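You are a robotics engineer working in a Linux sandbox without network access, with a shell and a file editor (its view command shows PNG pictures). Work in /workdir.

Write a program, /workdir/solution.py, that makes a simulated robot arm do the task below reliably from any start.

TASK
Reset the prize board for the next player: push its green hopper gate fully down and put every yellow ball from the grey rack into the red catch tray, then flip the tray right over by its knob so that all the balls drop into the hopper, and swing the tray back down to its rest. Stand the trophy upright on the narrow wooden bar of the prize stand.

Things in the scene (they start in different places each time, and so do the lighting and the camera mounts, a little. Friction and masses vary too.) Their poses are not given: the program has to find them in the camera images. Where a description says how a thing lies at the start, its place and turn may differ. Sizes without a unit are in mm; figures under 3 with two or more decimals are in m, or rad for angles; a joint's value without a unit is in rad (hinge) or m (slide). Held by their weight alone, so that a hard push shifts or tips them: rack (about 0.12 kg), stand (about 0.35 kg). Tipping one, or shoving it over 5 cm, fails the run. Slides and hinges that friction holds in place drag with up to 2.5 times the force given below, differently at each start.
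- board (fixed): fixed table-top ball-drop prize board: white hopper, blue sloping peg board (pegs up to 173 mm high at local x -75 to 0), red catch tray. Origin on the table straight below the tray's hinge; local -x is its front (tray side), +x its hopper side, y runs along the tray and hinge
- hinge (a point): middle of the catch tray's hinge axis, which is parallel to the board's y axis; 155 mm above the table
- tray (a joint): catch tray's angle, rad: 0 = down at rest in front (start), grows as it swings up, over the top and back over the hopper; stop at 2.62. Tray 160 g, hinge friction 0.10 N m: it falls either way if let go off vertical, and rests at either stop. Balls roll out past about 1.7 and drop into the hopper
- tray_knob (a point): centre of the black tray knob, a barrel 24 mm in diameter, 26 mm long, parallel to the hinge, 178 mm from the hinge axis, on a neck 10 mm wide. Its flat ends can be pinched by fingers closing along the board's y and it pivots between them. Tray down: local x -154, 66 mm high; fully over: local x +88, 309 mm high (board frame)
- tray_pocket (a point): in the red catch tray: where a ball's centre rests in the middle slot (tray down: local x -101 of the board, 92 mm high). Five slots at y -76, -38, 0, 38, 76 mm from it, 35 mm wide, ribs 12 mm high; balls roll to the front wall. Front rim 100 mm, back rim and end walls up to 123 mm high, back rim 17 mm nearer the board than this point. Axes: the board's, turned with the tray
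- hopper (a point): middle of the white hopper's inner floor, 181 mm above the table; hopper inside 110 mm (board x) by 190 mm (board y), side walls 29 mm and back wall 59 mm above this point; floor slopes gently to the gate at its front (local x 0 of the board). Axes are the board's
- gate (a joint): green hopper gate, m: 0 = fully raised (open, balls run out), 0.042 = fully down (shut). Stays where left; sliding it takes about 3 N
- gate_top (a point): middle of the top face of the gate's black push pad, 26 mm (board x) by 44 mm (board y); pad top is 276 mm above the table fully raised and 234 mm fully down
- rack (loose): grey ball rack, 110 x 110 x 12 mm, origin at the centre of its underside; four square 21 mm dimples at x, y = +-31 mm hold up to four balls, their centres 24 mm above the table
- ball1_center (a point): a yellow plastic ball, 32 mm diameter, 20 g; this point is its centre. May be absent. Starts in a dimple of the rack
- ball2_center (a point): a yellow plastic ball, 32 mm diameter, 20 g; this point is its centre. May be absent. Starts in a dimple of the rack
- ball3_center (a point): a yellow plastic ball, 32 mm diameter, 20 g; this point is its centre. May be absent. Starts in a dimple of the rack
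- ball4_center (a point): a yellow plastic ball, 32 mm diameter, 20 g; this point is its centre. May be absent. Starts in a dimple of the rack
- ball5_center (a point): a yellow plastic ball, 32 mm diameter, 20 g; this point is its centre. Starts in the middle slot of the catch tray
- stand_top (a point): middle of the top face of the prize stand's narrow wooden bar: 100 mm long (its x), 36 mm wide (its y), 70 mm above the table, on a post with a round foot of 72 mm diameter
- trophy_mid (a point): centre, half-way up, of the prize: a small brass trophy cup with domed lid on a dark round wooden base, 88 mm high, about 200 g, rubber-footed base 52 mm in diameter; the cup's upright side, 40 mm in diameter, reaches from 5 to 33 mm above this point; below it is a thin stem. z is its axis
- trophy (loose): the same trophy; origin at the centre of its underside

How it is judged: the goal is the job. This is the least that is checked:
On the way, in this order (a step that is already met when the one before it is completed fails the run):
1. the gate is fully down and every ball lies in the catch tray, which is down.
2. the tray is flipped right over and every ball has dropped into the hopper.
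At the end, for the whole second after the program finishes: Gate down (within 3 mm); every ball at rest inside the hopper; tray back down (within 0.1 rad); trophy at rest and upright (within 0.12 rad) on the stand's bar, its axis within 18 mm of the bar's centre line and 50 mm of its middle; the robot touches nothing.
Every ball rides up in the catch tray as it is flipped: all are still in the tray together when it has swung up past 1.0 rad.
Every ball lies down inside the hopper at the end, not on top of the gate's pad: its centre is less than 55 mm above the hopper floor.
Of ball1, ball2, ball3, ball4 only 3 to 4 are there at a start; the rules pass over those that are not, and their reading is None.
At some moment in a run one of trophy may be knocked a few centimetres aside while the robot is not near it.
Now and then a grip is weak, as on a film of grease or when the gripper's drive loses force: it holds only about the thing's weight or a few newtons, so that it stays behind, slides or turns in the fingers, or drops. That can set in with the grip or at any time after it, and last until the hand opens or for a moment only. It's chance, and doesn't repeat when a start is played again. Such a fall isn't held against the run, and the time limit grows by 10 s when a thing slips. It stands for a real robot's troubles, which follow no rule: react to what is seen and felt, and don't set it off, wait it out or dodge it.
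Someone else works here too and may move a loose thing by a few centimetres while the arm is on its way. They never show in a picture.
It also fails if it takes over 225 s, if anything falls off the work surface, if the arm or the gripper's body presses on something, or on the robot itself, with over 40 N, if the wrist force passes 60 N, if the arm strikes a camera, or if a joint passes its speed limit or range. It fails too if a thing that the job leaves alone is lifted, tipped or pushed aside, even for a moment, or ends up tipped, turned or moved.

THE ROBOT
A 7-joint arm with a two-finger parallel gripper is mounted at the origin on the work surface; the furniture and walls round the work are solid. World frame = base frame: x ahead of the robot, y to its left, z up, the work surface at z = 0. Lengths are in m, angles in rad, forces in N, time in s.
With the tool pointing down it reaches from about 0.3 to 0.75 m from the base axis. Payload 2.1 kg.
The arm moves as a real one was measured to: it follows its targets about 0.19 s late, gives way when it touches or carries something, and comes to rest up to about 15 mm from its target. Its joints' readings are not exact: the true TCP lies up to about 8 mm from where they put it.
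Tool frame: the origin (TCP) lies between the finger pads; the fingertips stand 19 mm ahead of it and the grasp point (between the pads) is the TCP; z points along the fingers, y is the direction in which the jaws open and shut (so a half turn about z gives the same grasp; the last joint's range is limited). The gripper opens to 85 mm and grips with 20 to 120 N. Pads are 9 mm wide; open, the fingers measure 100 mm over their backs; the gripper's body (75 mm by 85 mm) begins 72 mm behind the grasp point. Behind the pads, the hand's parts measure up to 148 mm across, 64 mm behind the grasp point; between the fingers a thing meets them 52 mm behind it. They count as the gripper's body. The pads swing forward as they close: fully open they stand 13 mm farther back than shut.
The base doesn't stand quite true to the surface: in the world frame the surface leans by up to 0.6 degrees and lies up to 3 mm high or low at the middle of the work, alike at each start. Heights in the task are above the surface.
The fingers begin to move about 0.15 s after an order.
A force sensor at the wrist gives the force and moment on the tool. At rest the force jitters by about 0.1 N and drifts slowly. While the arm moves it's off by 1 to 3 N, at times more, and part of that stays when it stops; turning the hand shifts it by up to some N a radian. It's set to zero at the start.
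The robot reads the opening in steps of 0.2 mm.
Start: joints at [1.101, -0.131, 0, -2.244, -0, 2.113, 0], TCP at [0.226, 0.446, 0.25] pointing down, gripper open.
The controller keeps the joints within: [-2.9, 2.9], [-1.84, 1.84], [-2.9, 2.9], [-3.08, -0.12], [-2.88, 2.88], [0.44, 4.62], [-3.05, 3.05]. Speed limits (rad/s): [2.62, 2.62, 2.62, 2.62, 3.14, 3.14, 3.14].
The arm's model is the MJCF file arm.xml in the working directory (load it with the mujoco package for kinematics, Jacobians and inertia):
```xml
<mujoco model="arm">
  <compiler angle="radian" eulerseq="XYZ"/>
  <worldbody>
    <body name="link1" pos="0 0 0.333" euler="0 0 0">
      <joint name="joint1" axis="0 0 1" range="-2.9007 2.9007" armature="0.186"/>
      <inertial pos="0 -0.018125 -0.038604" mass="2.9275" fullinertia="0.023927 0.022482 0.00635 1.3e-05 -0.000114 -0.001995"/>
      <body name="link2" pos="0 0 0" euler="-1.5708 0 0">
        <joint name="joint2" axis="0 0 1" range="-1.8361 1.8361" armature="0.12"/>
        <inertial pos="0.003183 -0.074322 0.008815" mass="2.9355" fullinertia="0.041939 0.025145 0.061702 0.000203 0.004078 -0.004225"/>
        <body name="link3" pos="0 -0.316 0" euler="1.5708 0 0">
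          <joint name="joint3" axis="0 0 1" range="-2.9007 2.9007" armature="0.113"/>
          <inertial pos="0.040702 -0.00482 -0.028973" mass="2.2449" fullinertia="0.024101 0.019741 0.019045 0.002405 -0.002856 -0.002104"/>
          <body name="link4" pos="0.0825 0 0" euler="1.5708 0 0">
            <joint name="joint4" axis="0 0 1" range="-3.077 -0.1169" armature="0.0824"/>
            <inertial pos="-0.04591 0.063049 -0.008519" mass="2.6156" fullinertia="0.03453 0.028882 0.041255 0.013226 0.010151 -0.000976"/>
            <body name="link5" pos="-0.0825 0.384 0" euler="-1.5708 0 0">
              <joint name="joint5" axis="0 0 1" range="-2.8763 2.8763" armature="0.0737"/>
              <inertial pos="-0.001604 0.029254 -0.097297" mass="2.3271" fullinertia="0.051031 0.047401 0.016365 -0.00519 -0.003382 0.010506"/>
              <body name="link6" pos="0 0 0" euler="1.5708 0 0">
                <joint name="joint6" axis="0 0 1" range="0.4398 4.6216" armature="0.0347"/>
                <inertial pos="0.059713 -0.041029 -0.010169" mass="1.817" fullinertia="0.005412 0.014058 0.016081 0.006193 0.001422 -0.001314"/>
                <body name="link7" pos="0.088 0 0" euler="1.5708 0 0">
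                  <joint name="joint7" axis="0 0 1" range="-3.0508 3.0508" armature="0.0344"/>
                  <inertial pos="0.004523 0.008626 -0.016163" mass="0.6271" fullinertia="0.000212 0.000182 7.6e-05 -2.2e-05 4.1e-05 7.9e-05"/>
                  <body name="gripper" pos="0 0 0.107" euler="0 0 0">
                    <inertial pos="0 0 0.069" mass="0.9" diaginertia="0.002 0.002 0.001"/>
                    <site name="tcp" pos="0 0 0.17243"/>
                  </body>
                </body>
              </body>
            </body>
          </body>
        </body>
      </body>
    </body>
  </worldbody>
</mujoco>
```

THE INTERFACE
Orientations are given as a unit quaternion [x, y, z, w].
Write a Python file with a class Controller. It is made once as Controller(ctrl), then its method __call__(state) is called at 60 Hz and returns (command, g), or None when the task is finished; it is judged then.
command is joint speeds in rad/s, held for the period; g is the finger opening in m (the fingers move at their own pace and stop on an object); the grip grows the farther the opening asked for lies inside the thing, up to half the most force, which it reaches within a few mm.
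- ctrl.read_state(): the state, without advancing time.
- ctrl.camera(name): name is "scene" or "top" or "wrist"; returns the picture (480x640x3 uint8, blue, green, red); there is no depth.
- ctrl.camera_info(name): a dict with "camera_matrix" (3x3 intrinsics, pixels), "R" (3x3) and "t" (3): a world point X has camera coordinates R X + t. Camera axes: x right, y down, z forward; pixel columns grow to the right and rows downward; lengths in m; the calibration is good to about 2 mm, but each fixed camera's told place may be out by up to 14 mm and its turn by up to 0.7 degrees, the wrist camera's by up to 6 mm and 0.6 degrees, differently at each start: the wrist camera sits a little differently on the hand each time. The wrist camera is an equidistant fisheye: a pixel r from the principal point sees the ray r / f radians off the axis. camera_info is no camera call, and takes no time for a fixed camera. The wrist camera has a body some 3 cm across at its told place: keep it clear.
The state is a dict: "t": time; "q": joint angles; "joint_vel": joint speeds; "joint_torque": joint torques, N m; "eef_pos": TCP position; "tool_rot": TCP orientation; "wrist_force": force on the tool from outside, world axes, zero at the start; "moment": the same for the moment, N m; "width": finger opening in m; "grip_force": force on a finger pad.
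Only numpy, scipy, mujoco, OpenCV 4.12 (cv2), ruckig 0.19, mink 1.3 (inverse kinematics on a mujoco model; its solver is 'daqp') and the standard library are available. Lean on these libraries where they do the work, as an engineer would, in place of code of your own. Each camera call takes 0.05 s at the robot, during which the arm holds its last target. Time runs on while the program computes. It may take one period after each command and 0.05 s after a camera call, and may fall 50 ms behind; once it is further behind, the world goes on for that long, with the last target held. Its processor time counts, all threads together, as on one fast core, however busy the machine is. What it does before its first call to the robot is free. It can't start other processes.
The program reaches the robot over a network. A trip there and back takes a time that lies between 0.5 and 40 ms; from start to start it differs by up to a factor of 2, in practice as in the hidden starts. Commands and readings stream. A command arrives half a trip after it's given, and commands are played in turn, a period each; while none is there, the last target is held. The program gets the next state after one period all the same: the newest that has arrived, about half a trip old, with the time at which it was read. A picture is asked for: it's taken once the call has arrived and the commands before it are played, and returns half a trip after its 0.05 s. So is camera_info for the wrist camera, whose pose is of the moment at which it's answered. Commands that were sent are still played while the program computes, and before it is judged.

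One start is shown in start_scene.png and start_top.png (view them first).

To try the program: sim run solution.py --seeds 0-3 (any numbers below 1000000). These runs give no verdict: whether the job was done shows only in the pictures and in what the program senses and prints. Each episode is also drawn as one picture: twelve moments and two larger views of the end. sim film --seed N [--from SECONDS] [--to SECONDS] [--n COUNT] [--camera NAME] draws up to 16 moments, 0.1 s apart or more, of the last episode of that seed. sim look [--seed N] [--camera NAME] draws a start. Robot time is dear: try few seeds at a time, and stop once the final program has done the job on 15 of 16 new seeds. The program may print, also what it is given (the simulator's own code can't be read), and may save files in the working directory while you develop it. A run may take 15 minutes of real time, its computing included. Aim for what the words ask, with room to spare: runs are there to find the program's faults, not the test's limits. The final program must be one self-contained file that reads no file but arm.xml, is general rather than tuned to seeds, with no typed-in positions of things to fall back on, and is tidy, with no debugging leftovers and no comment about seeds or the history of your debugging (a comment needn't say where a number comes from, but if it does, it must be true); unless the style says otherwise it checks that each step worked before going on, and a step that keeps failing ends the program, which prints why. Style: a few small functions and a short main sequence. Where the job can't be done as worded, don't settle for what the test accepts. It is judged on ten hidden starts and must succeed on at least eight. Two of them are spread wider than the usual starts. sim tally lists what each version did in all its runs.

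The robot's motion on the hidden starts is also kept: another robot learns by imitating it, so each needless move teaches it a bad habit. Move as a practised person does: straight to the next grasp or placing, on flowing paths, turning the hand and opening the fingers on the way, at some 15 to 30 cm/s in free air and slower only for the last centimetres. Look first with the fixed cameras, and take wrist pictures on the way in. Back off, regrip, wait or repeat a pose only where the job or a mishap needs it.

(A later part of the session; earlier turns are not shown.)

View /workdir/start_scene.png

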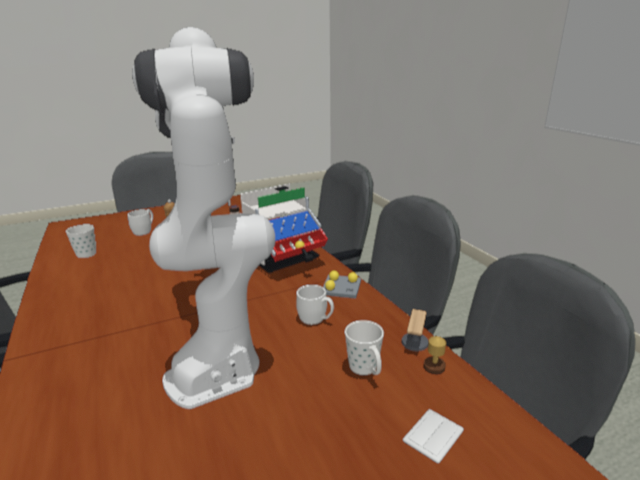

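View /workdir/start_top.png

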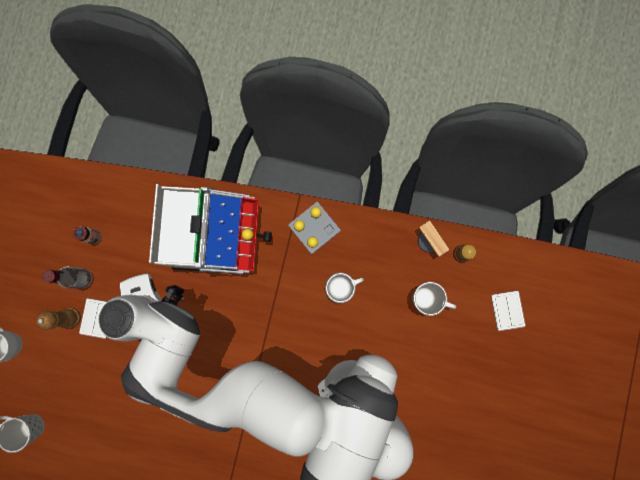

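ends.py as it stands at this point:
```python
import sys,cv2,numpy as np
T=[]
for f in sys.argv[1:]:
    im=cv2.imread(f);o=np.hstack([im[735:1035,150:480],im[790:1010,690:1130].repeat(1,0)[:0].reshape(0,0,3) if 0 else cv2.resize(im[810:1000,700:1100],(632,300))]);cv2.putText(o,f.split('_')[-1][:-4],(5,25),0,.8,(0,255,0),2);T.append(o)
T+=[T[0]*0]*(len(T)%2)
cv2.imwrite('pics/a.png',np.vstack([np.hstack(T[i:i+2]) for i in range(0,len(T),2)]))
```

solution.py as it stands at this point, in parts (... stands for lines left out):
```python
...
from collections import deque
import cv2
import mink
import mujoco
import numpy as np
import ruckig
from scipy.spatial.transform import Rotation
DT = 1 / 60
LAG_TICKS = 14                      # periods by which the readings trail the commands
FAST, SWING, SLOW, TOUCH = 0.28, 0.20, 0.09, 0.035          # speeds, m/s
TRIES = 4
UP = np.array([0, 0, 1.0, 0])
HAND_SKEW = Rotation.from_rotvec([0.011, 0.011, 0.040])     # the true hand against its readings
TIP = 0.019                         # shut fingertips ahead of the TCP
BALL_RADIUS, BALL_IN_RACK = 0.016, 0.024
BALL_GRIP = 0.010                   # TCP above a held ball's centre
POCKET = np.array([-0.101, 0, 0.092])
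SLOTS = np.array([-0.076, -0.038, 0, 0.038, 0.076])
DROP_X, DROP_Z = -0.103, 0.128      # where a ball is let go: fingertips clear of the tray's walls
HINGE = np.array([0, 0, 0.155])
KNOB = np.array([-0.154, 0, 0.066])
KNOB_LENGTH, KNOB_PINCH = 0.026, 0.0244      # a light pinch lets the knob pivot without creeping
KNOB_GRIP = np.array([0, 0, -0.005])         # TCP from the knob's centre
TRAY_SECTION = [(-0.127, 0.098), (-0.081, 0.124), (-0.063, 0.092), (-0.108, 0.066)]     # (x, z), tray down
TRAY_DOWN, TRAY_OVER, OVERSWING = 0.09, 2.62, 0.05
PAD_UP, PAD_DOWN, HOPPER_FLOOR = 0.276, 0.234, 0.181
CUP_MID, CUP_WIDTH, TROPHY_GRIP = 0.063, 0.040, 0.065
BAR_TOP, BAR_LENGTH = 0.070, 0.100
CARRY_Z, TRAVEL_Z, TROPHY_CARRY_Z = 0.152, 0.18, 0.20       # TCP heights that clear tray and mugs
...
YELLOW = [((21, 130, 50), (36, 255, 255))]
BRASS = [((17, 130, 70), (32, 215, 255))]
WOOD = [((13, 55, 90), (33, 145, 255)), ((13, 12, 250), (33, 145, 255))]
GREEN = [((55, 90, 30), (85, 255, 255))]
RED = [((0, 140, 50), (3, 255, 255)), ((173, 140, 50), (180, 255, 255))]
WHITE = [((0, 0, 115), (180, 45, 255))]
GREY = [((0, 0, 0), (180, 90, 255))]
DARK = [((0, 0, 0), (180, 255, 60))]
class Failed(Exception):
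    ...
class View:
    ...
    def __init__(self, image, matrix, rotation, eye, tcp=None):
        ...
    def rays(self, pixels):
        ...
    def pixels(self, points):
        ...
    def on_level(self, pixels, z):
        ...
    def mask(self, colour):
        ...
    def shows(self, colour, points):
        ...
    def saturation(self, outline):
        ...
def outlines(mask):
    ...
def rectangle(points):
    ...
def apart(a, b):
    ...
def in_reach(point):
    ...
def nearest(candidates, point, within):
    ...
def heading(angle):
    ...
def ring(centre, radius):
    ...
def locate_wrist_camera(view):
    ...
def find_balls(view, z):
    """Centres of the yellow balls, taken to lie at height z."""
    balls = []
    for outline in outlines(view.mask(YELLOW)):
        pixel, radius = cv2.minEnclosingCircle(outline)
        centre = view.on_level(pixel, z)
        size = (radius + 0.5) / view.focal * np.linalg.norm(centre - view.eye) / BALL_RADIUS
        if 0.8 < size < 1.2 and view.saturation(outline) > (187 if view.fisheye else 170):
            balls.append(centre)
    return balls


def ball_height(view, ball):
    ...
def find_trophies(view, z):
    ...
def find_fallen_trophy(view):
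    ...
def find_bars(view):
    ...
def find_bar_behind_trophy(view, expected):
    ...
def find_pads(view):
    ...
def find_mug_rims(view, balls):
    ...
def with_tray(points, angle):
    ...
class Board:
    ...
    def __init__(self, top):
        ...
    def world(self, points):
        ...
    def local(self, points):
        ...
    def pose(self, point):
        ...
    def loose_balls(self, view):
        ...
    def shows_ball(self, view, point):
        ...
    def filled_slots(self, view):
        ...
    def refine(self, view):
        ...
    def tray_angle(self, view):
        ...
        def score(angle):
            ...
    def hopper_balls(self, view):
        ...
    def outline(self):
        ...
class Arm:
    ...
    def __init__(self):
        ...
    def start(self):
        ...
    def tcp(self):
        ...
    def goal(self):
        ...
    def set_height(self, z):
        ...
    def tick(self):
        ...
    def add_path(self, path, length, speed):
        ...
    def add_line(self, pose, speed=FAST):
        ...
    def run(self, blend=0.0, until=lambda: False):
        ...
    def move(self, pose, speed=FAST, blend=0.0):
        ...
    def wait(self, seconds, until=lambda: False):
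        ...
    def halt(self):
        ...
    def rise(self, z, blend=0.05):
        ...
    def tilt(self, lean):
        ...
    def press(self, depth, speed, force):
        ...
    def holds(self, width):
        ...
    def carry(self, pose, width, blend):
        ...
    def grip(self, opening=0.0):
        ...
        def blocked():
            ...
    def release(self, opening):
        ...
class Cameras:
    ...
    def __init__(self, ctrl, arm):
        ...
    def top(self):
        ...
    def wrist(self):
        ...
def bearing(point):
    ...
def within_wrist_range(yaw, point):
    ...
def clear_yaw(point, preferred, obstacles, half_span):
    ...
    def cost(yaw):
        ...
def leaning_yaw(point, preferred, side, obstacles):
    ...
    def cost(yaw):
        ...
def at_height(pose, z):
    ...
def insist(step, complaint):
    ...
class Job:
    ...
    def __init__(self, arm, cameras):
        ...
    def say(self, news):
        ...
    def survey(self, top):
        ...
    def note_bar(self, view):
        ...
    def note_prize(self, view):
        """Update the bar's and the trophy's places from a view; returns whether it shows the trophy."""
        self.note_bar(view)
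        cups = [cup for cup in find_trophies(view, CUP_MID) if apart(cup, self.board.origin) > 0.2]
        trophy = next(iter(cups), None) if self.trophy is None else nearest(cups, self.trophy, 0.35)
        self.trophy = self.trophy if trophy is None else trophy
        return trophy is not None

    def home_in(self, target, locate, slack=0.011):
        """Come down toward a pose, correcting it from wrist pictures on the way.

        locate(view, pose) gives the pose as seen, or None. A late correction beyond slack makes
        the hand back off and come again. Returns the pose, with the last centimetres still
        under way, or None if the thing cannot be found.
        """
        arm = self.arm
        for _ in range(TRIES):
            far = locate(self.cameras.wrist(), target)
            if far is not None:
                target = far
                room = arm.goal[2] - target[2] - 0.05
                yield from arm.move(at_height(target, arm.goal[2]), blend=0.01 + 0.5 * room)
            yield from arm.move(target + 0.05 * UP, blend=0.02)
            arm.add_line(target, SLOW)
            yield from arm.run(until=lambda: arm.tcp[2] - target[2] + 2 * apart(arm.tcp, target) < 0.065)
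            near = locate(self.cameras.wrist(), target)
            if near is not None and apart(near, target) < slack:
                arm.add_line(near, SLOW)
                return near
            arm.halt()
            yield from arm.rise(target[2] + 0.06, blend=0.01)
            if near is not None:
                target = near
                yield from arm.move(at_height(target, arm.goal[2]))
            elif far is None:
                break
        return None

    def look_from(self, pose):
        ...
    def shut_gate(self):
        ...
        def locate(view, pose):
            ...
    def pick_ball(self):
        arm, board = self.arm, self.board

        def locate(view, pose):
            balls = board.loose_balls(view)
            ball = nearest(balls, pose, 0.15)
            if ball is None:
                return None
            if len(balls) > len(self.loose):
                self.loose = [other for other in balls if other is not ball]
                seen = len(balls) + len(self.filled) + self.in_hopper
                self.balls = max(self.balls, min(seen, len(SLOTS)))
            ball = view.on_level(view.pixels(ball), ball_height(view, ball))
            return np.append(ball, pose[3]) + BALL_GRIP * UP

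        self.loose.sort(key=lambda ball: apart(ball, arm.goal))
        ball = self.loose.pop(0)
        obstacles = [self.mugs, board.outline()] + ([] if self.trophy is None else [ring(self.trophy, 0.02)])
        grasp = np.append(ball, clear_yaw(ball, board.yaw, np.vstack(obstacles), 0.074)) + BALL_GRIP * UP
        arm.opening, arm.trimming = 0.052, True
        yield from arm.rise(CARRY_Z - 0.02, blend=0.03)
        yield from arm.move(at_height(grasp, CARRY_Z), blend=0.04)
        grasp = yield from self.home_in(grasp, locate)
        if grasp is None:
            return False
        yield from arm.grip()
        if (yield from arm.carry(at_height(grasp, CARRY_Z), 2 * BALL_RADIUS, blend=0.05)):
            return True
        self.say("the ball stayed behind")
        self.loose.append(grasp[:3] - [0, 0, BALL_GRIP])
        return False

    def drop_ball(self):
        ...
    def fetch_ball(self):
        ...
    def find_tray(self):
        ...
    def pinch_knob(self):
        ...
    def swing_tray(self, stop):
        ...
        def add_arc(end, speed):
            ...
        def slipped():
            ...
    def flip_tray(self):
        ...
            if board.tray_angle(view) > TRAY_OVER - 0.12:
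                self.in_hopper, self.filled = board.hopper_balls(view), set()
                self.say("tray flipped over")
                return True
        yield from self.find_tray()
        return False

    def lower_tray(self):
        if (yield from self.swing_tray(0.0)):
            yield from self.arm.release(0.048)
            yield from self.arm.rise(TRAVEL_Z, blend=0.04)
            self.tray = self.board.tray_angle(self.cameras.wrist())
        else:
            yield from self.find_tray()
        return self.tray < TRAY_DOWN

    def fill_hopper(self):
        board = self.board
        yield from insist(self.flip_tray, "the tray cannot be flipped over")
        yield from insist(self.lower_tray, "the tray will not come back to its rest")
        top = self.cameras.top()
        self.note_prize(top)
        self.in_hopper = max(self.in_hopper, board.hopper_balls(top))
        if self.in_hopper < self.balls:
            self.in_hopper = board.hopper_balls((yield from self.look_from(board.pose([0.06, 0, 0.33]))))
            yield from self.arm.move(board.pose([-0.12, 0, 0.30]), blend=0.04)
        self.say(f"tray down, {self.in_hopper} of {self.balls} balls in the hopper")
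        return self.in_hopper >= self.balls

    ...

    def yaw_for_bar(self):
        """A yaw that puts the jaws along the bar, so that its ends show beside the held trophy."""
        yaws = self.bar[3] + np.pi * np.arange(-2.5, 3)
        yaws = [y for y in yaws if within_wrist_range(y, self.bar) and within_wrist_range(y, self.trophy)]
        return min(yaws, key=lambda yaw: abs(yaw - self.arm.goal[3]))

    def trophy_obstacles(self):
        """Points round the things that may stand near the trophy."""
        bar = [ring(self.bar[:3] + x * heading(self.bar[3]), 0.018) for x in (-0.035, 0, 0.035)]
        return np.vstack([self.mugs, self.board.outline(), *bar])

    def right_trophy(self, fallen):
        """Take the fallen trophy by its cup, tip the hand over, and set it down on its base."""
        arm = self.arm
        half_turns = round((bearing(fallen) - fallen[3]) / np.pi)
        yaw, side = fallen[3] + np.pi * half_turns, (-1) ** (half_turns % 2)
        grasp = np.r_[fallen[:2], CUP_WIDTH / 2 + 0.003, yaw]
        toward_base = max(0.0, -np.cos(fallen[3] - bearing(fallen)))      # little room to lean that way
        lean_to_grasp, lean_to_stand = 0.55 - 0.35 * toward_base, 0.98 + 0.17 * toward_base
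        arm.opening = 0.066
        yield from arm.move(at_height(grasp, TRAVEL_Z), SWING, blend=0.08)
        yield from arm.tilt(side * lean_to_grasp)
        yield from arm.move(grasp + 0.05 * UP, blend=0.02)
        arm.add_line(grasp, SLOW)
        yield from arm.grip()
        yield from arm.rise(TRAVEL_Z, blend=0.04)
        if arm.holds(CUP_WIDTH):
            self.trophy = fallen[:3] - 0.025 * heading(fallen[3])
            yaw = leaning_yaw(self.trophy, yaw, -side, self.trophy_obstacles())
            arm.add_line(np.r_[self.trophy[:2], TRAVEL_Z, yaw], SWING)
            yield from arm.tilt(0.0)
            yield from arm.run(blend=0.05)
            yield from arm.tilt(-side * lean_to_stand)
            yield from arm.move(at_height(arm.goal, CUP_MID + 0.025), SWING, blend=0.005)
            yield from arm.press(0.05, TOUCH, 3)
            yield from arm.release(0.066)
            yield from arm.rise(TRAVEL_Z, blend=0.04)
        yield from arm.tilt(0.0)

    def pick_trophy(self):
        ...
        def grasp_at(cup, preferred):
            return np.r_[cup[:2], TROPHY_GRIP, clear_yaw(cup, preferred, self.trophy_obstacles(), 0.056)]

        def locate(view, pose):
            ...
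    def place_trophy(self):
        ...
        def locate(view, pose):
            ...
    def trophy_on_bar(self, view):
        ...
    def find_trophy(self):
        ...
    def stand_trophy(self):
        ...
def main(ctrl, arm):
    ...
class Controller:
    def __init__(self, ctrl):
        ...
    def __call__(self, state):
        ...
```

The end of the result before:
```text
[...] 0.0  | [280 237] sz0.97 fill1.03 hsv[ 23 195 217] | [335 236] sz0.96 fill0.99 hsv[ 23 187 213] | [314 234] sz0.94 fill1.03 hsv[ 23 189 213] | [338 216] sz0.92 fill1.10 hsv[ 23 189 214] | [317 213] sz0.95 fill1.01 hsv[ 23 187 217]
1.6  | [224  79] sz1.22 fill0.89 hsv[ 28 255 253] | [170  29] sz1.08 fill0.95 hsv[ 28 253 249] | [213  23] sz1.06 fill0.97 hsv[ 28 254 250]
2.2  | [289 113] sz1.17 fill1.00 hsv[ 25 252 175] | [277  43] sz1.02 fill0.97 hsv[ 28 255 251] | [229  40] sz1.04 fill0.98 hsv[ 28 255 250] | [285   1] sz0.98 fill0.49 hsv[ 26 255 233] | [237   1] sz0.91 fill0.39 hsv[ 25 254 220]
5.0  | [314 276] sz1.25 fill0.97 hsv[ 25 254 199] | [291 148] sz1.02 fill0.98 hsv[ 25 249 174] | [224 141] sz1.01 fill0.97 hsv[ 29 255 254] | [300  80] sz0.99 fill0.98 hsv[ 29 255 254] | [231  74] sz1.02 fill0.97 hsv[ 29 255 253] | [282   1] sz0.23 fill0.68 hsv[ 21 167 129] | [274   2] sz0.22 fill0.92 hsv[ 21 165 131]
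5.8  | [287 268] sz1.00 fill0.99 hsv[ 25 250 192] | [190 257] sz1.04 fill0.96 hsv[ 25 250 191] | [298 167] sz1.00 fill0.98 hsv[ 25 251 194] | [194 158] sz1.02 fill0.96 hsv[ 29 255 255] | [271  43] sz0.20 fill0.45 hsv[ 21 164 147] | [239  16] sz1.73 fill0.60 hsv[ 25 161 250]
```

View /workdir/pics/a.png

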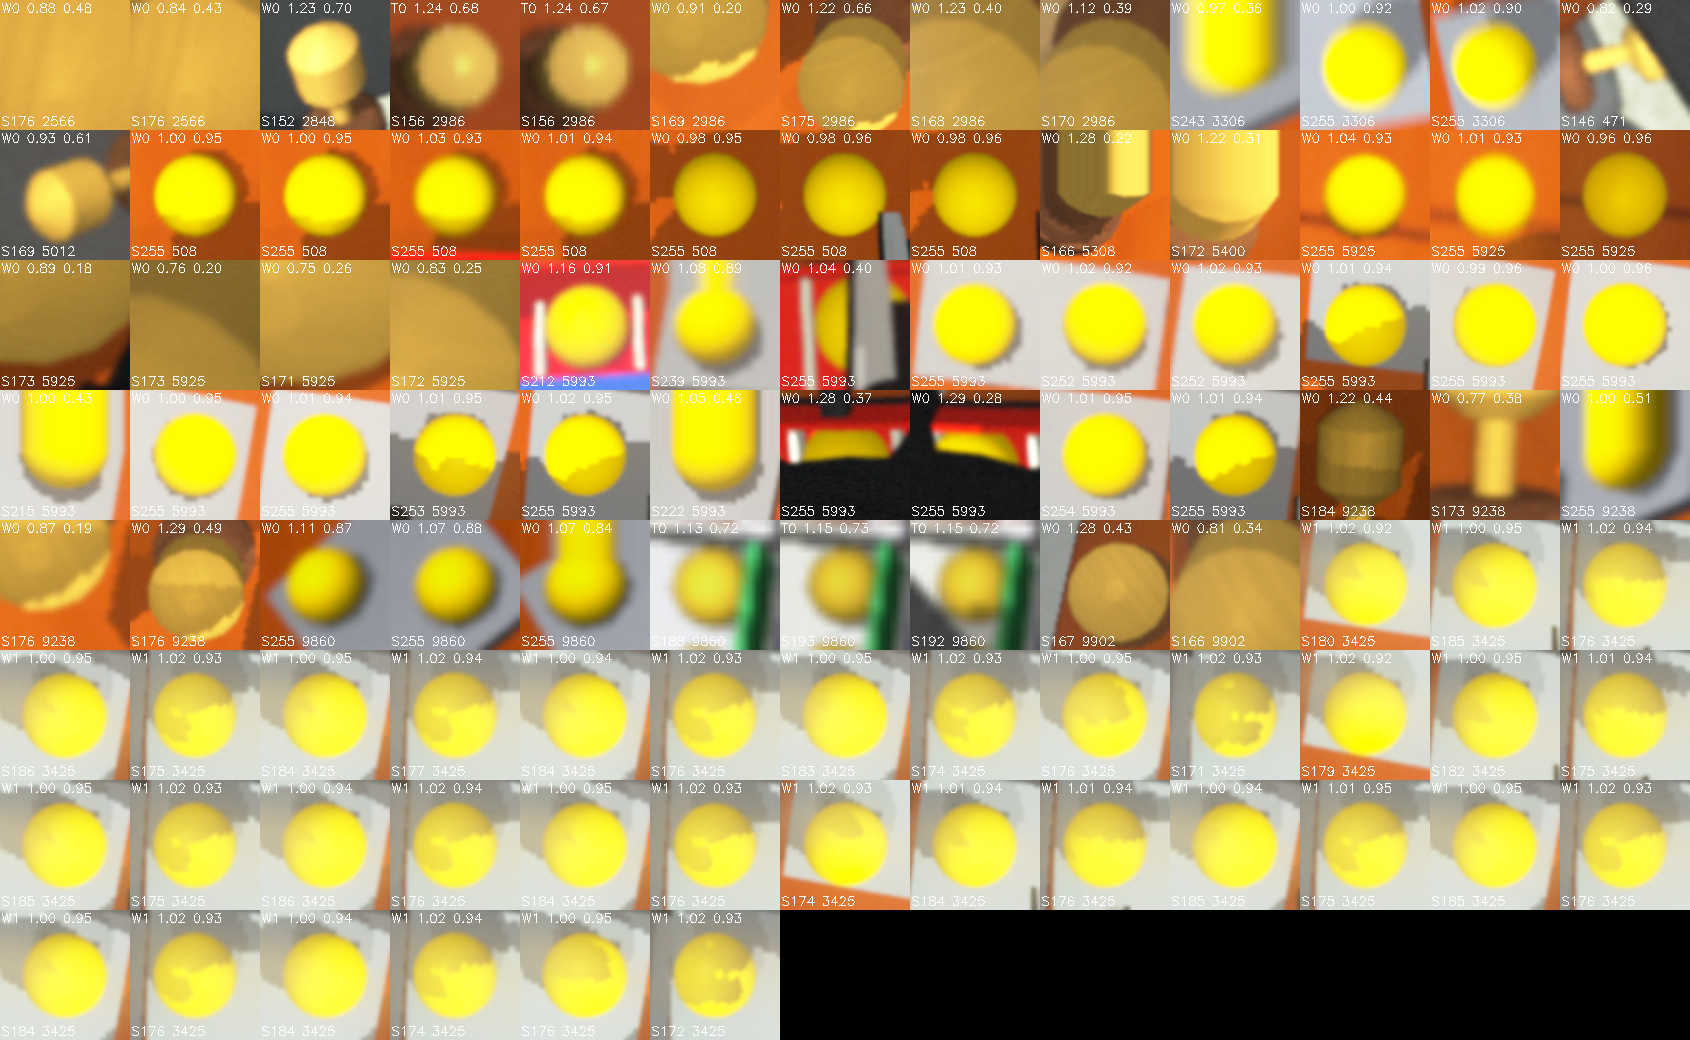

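```bash
cd /workdir && python - <<'E'
s=open('solution.py').read()
def rep(a,b):
    global s
    assert s.count(a)==1,a
    s=s.replace(a,b)
rep('''    """Centres of the yellow balls, taken to lie at height z."""
''','''    """Centres of the yellow balls, taken to lie at height z.

    A partly hidden ball is told from a patch of the brass trophy by its more vivid colour.
    """
''')
rep('''        if 0.8 < size < 1.2 and view.saturation(outline) > (187 if view.fisheye else 170):
''','''        whole = size < 1.12 and cv2.contourArea(outline) > 0.78 * np.pi * radius ** 2
        vivid = view.saturation(outline) > (195 if view.fisheye else 170)
        if 0.8 < size < 1.2 and (whole or vivid):
''')
rep('''        obstacles = [self.mugs, board.outline()] + ([] if self.trophy is None else [ring(self.trophy, 0.02)])
''','''        obstacles = [self.obstacles()] + ([] if self.trophy is None else [ring(self.trophy, 0.02)])
''')
rep('''    def trophy_obstacles(self):
        """Points round the things that may stand near the trophy."""
        bar = [ring(self.bar[:3] + x * heading(self.bar[3]), 0.018) for x in (-0.035, 0, 0.035)]
        return np.vstack([self.mugs, self.board.outline(), *bar])

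''','')
rep('''    def home_in(self, target''','''    def obstacles(self):
        """Points round the mugs, the board and the stand's bar."""
        points = [self.mugs, self.board.outline()]
        if self.bar is not None:
            points += [ring(self.bar[:3] + x * heading(self.bar[3]), 0.018) for x in (-0.035, 0, 0.035)]
        return np.vstack(points)

    def home_in(self, target''')
s=s.replace('self.trophy_obstacles()','self.obstacles()')
rep('''        if (yield from self.swing_tray(0.0)):
            yield from self.arm.release(0.048)
            yield from self.arm.rise(TRAVEL_Z, blend=0.04)
            self.tray = self.board.tray_angle(self.cameras.wrist())
        else:
''','''        arm, rest = self.arm, self.board.world(KNOB + KNOB_GRIP)
        if (yield from self.swing_tray(0.0)) and np.linalg.norm(arm.tcp - rest) < 0.016:
            self.tray = 0.0
            yield from arm.release(0.048)
            yield from arm.rise(TRAVEL_Z, blend=0.04)
        else:
''')
open('solution.py','w').write(s)
E
cat > rest.py <<'E'
import pickle,glob,numpy as np,os
from solution import *
for f in sorted(glob.glob('d/r*.pkl'),key=os.path.getmtime)[-12:]:
    L,P=pickle.load(open(f,'rb'))
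    for p in P:
        if p['who']=='lower_tray':
            k=p['k']
            while L[k]['g']>.03:k-=1
            l=L[k];print(f,round(l['t'],1),np.round((l['eef_pos']-[0,0,l['table']]-l['pose'][:3])*1e3,1),np.round(l['pose'][2]*1e3,1),np.round((l['eef_pos'][2]-l['table'])*1e3,1))
E
python rest.py
```

```text
d/r2566.pkl 34.4 [-0.6 -3.8  7.7] 53.4 61.2
d/r6099.pkl 36.4 [-0.9 -3.6  8.5] 53.4 62.0
d/r5925.pkl 53.9 [-6.3 -7.2  4.8] 53.4 58.3
d/r5400.pkl 34.6 [-0.4 -3.9  8.6] 53.4 62.0
d/r9902.pkl 32.0 [-2.6 -5.6  8.3] 53.4 61.7
```

```bash
cd /workdir && cat solution.py tail.py > dev.py && sim run dev.py --seeds 104,106,111
```

```text
seed 104: ran (41.28 s, 0.09 s of it while the program computed)
  peaks (forces smoothed over 0.04 s; joint_speed as a share of its limit): {'wrist_N': 15.67, 'joint_speed': 0.38}; upsets: ['trophy knocked at 23.9 s']
  printed:
       1.3 shut_gate h=77 [24.9  0.6 -0. ]
    3.5 s: gate shut
    9.7 s: 2 balls in the tray
    15.7 s: 3 balls in the tray
    21.7 s: 4 balls in the tray
    27.3 s: tray flipped over
    31.6 s: tray down, 4 of 4 balls in the hopper
       33.9 pick_trophy h=115 [ -4.4 -18.2   0. ]
       35.0 pick_trophy h=61 [-2.5  3.7  0. ]
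       37.6 place_trophy h=53 None
       38.0 place_trophy h=43 [0.9 1.3 0. ]
    39.8 s: trophy on the bar, done
    d/r6821.pkl table 3.3
seed 106: ran (38.68 s, 0.07 s of it while the program computed)
  peaks (forces smoothed over 0.04 s; joint_speed as a share of its limit): {'wrist_N': 15.0, 'joint_speed': 0.33}
  printed:
       1.8 shut_gate h=71 [ 9.7  7.9 -0. ]
    3.8 s: gate shut
    9.6 s: 2 balls in the tray
    14.9 s: 3 balls in the tray
    20.1 s: 4 balls in the tray
    25.8 s: tray flipped over
    30.1 s: tray down, 4 of 4 balls in the hopper
       31.8 pick_trophy h=114 [-3.8 -6.6  0. ]
       32.5 pick_trophy h=59 [0.1 2.8 0. ]
       34.9 place_trophy h=50 None
       35.2 place_trophy h=46 [-0.3 -0.2  0. ]
    37.2 s: trophy on the bar, done
    d/r3425.pkl table 4.2
seed 111: ran (43.95 s, 0.07 s of it while the program computed)
  peaks (forces smoothed over 0.04 s; joint_speed as a share of its limit): {'wrist_N': 18.1, 'joint_speed': 0.36}; upsets: ['trophy knocked at 19.6 s']
  printed:
       1.7 shut_gate h=73 [ 2.5 14.7 -0. ]
    3.8 s: gate shut
    9.6 s: 2 balls in the tray
    14.8 s: 3 balls in the tray
    20.2 s: 4 balls in the tray
    25.5 s: 5 balls in the tray
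    31.1 s: tray flipped over
    35.5 s: tray down, 5 of 5 balls in the hopper
       36.9 pick_trophy h=115 [ 1.1 -2.9  0. ]
       37.6 pick_trophy h=59 [-0.5  2.9  0. ]
       40.1 place_trophy h=45 [-3.  -8.2  0. ]
       40.5 place_trophy h=46 [ 0.9 -0.3  0. ]
    42.5 s: trophy on the bar, done
    d/r5400.pkl table 3.8
seed 104 drawn, picture: /workdir/pics/film_76_104.png
seed 106 drawn, picture: /workdir/pics/film_76_106.png
seed 111 drawn, picture: /workdir/pics/film_76_111.png
3 run
```

```bash
cd /workdir && sim run solution.py --seeds 120-123 && python ends.py pics/film_77_*.png
```

```text
seed 120: ran (41.76 s)
  peaks (forces smoothed over 0.04 s; joint_speed as a share of its limit): {'wrist_N': 17.35, 'joint_speed': 0.34}
  printed:
    3.9 s: gate shut
    9.2 s: 2 balls in the tray
    13.9 s: 3 balls in the tray
    18.7 s: 4 balls in the tray
    23.5 s: 5 balls in the tray
    29.2 s: tray flipped over
    33.5 s: tray down, 5 of 5 balls in the hopper
    40.4 s: trophy on the bar, done
seed 121: ran (43.44 s)
  peaks (forces smoothed over 0.04 s; joint_speed as a share of its limit): {'wrist_N': 17.34, 'joint_speed': 0.38}; upsets: ['trophy knocked at 29.5 s', 'trophy was moved 15 mm at 36.3 s']
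  printed:
    3.6 s: gate shut
    9.3 s: 2 balls in the tray
    14.2 s: 3 balls in the tray
    19.5 s: 4 balls in the tray
    24.8 s: 5 balls in the tray
    30.4 s: tray flipped over
    34.8 s: tray down, 5 of 5 balls in the hopper
    42.1 s: trophy on the bar, done
seed 122: ran (39.21 s)
  peaks (forces smoothed over 0.04 s; joint_speed as a share of its limit): {'wrist_N': 16.54, 'joint_speed': 0.32}; upsets: ['trophy was moved 25 mm at 32.0 s']
  printed:
    3.8 s: gate shut
    9.7 s: 2 balls in the tray
    14.7 s: 3 balls in the tray
    20.3 s: 4 balls in the tray
    25.9 s: tray flipped over
    30.3 s: tray down, 4 of 4 balls in the hopper
    37.9 s: trophy on the bar, done
seed 123: ran (38.35 s)
  peaks (forces smoothed over 0.04 s; joint_speed as a share of its limit): {'wrist_N': 15.65, 'joint_speed': 0.33}; upsets: ['trophy was moved 18 mm at 5.5 s']
  printed:
    3.7 s: gate shut
    9.3 s: 2 balls in the tray
    14.3 s: 3 balls in the tray
    19.7 s: 4 balls in the tray
    25.3 s: tray flipped over
    29.6 s: tray down, 4 of 4 balls in the hopper
    37.0 s: trophy on the bar, done
seed 120 drawn, picture: /workdir/pics/film_80_120.png
seed 121 drawn, picture: /workdir/pics/film_80_121.png
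seed 122 drawn, picture: /workdir/pics/film_80_122.png
seed 123 drawn, picture: /workdir/pics/film_80_123.png
4 run
[ WARN:0@0.009] global loadsave.cpp:275 findDecoder imread_('pics/film_77_*.png'): can't open/read file: check file path/integrity
Traceback (most recent call last):
  File "/workdir/ends.py", line 4, in <module>
    im=cv2.imread(f);o=np.hstack([im[735:1035,150:480],im[790:1010,690:1130].repeat(1,0)[:0].reshape(0,0,3) if 0 else cv2.resize(im[810:1000,700:1100],(632,300))]);cv2.putText(o,f.split('_')[-1][:-4],(5,25),0,.8,(0,255,0),2);T.append(o)
                                  ~~^^^^^^^^^^^^^^^^^^
TypeError: 'NoneType' object is not subscriptable
```

```bash
cd /workdir && sim run solution.py --seeds 124-127 && python ends.py pics/film_*_12[0-7].png
```

View /workdir/pics/a.png

```text
seed 124: ran (42.18 s)
  peaks (forces smoothed over 0.04 s; joint_speed as a share of its limit): {'wrist_N': 16.15, 'joint_speed': 0.37}
  printed:
    3.7 s: gate shut
    9.2 s: 2 balls in the tray
    13.6 s: 3 balls in the tray
    18.5 s: 4 balls in the tray
    23.5 s: 5 balls in the tray
    29.1 s: tray flipped over
    33.4 s: tray down, 5 of 5 balls in the hopper
    40.8 s: trophy on the bar, done
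seed 125: ran (38.12 s)
  peaks (forces smoothed over 0.04 s; joint_speed as a share of its limit): {'wrist_N': 16.96, 'joint_speed': 0.35}; upsets: ['trophy was moved 32 mm at 30.9 s']
  printed:
    3.6 s: gate shut
    9.1 s: 2 balls in the tray
    14.0 s: 3 balls in the tray
    19.0 s: 4 balls in the tray
    24.7 s: tray flipped over
    29.0 s: tray down, 4 of 4 balls in the hopper
    36.8 s: trophy on the bar, done
seed 126: ran (42.44 s)
  peaks (forces smoothed over 0.04 s; joint_speed as a share of its limit): {'wrist_N': 16.8, 'joint_speed': 0.49}; upsets: ['trophy knocked at 9.0 s', 'trophy was moved 18 mm at 35.3 s']
  printed:
    3.4 s: gate shut
    10.2 s: 2 balls in the tray
    16.8 s: 3 balls in the tray
    23.2 s: 4 balls in the tray
    28.9 s: tray flipped over
    33.2 s: tray down, 4 of 4 balls in the hopper
    41.1 s: trophy on the bar, done
seed 127: ran (46.36 s)
  peaks (forces smoothed over 0.04 s; joint_speed as a share of its limit): {'wrist_N': 18.31, 'joint_speed': 0.41}
  printed:
    3.7 s: gate shut
    9.9 s: 2 balls in the tray
    15.5 s: 3 balls in the tray
    21.4 s: 4 balls in the tray
    27.5 s: 5 balls in the tray
    33.2 s: tray flipped over
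    37.5 s: tray down, 5 of 5 balls in the hopper
    45.0 s: trophy on the bar, done
seed 124 drawn, picture: /workdir/pics/film_84_124.png
seed 125 drawn, picture: /workdir/pics/film_84_125.png
seed 126 drawn, picture: /workdir/pics/film_84_126.png
seed 127 drawn, picture: /workdir/pics/film_84_127.png
4 run
```

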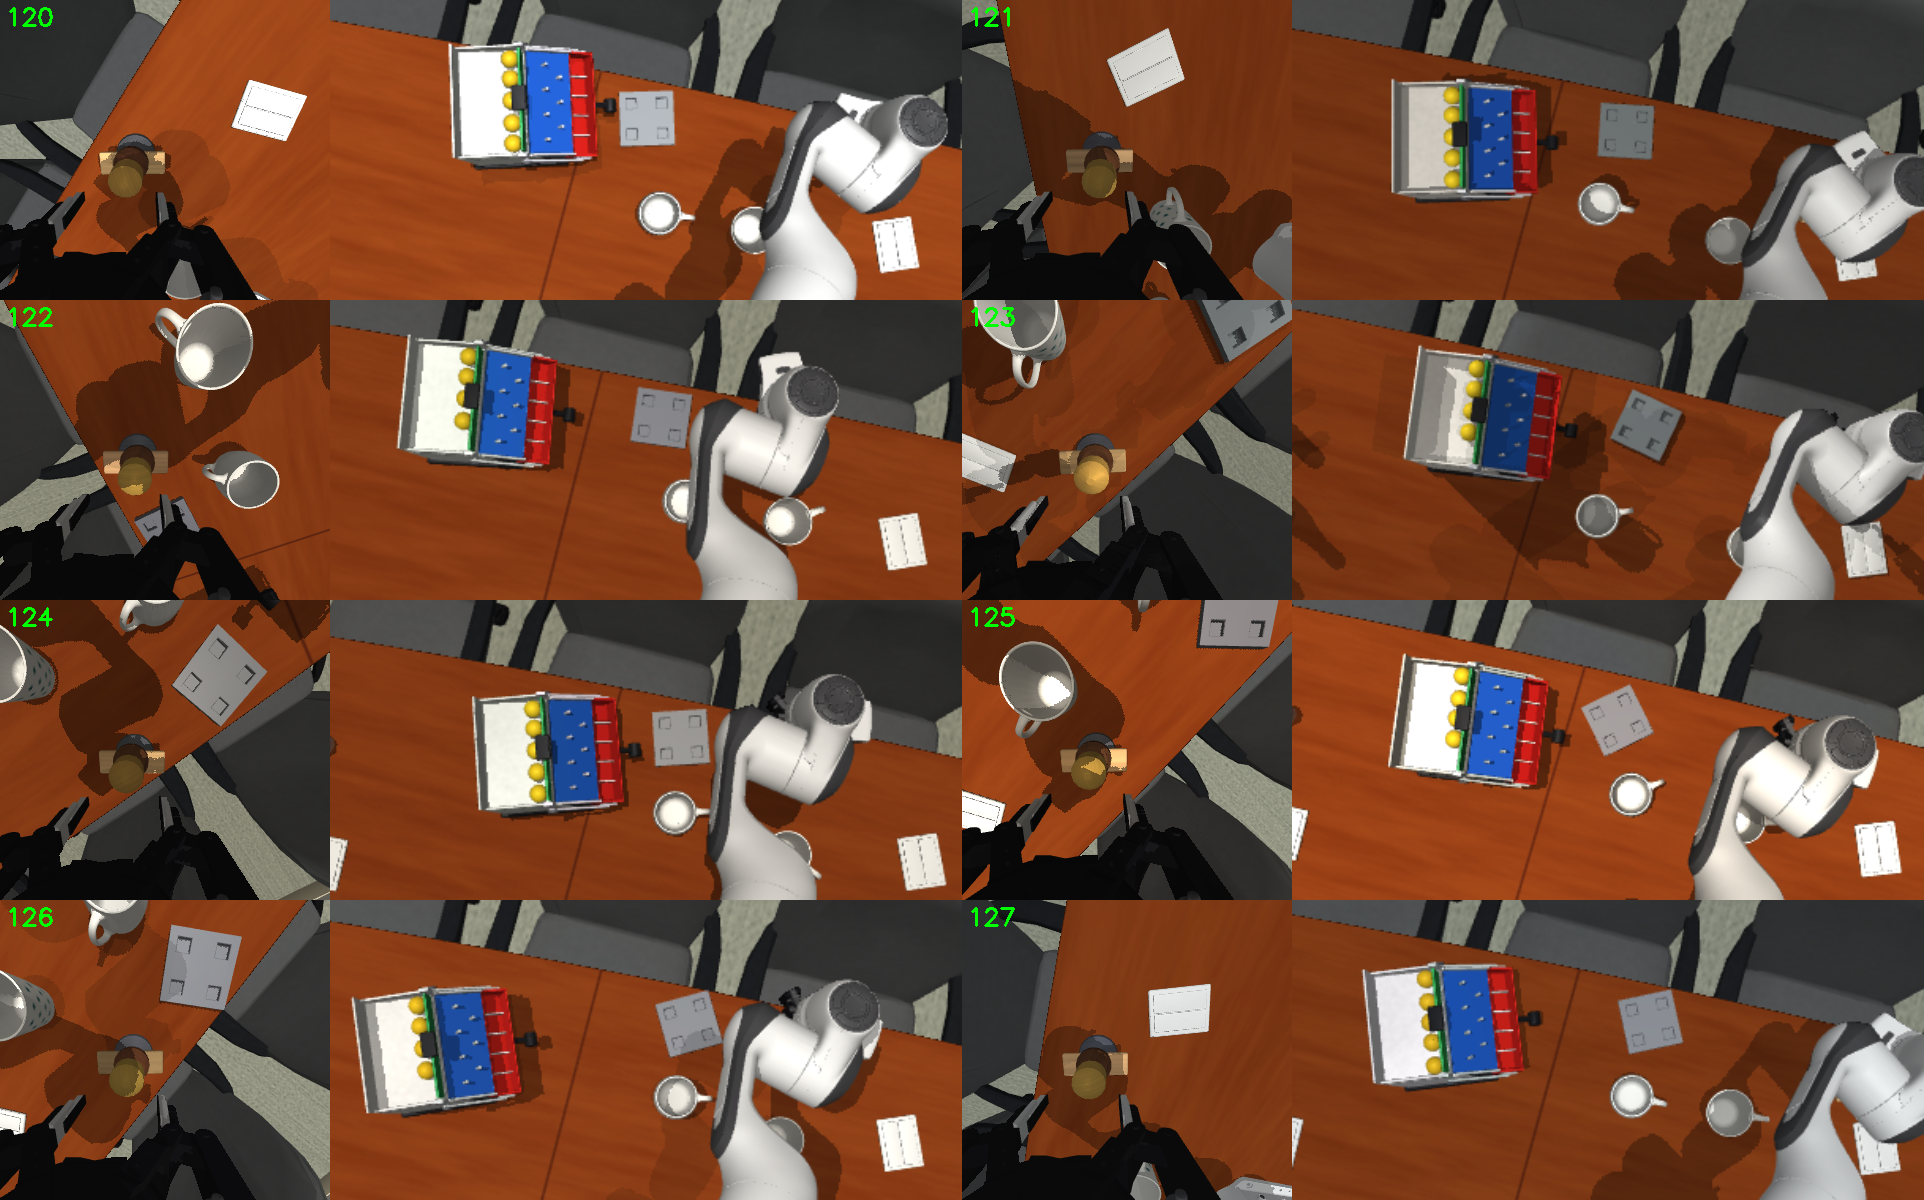

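```bash
cd /workdir && sim run solution.py --seeds 128-131
```

```text
seed 128: ran (38.68 s)
  peaks (forces smoothed over 0.04 s; joint_speed as a share of its limit): {'wrist_N': 15.79, 'joint_speed': 0.36}
  printed:
    3.5 s: gate shut
    9.1 s: 2 balls in the tray
    14.1 s: 3 balls in the tray
    19.4 s: 4 balls in the tray
    25.1 s: tray flipped over
    29.4 s: tray down, 4 of 4 balls in the hopper
    37.3 s: trophy on the bar, done
seed 129: ran (44.92 s)
  peaks (forces smoothed over 0.04 s; joint_speed as a share of its limit): {'wrist_N': 15.77, 'joint_speed': 0.5}; upsets: ['trophy knocked at 25.1 s']
  printed:
    3.4 s: gate shut
    9.5 s: 2 balls in the tray
    14.8 s: 3 balls in the tray
    20.4 s: 4 balls in the tray
    26.2 s: 5 balls in the tray
    31.8 s: tray flipped over
    36.2 s: tray down, 5 of 5 balls in the hopper
    43.6 s: trophy on the bar, done
seed 130: ran (45.47 s)
  peaks (forces smoothed over 0.04 s; joint_speed as a share of its limit): {'wrist_N': 16.08, 'joint_speed': 0.39}; upsets: ['trophy knocked at 7.2 s', 'trophy was moved 34 mm at 37.6 s']
  printed:
    3.5 s: gate shut
    9.5 s: 2 balls in the tray
    14.7 s: 3 balls in the tray
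    20.2 s: 4 balls in the tray
    25.8 s: 5 balls in the tray
    31.5 s: tray flipped over
    35.8 s: tray down, 5 of 5 balls in the hopper
    44.1 s: trophy on the bar, done
seed 131: ran (41.48 s)
  peaks (forces smoothed over 0.04 s; joint_speed as a share of its limit): {'wrist_N': 15.47, 'joint_speed': 0.39}; upsets: ['trophy knocked at 16.2 s']
  printed:
    3.4 s: gate shut
    9.2 s: 2 balls in the tray
    14.3 s: 3 balls in the tray
    19.7 s: 4 balls in the tray
    25.2 s: 5 balls in the tray
    30.9 s: tray flipped over
    35.2 s: tray down, 5 of 5 balls in the hopper
    38.7 s: the trophy was missed or has slipped
    stopped at 40.1 s: the trophy is not to be seen on the table
seed 128 drawn, picture: /workdir/pics/film_88_128.png
seed 129 drawn, picture: /workdir/pics/film_88_129.png
seed 130 drawn, picture: /workdir/pics/film_88_130.png
seed 131 drawn, picture: /workdir/pics/film_88_131.png
4 run
```

View /workdir/pics/film_88_131.png

```bash
cd /workdir && sim film --seed 131 --from 15.8 --to 19 --n 9 --camera top
```

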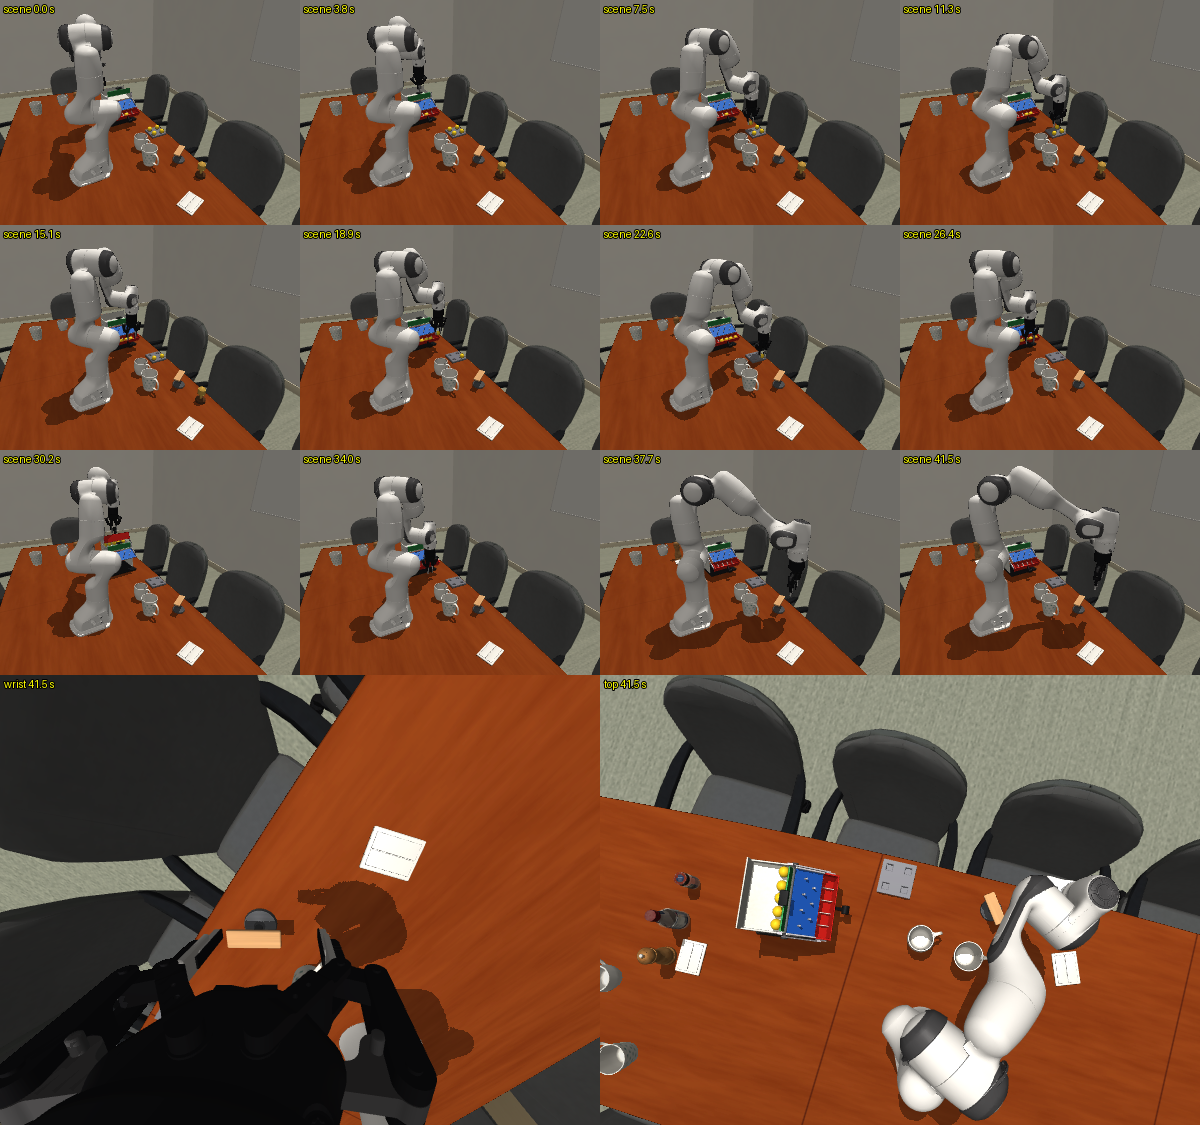

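```text
picture: /workdir/pics/part_5_131.png
```

View /workdir/pics/part_5_131.png

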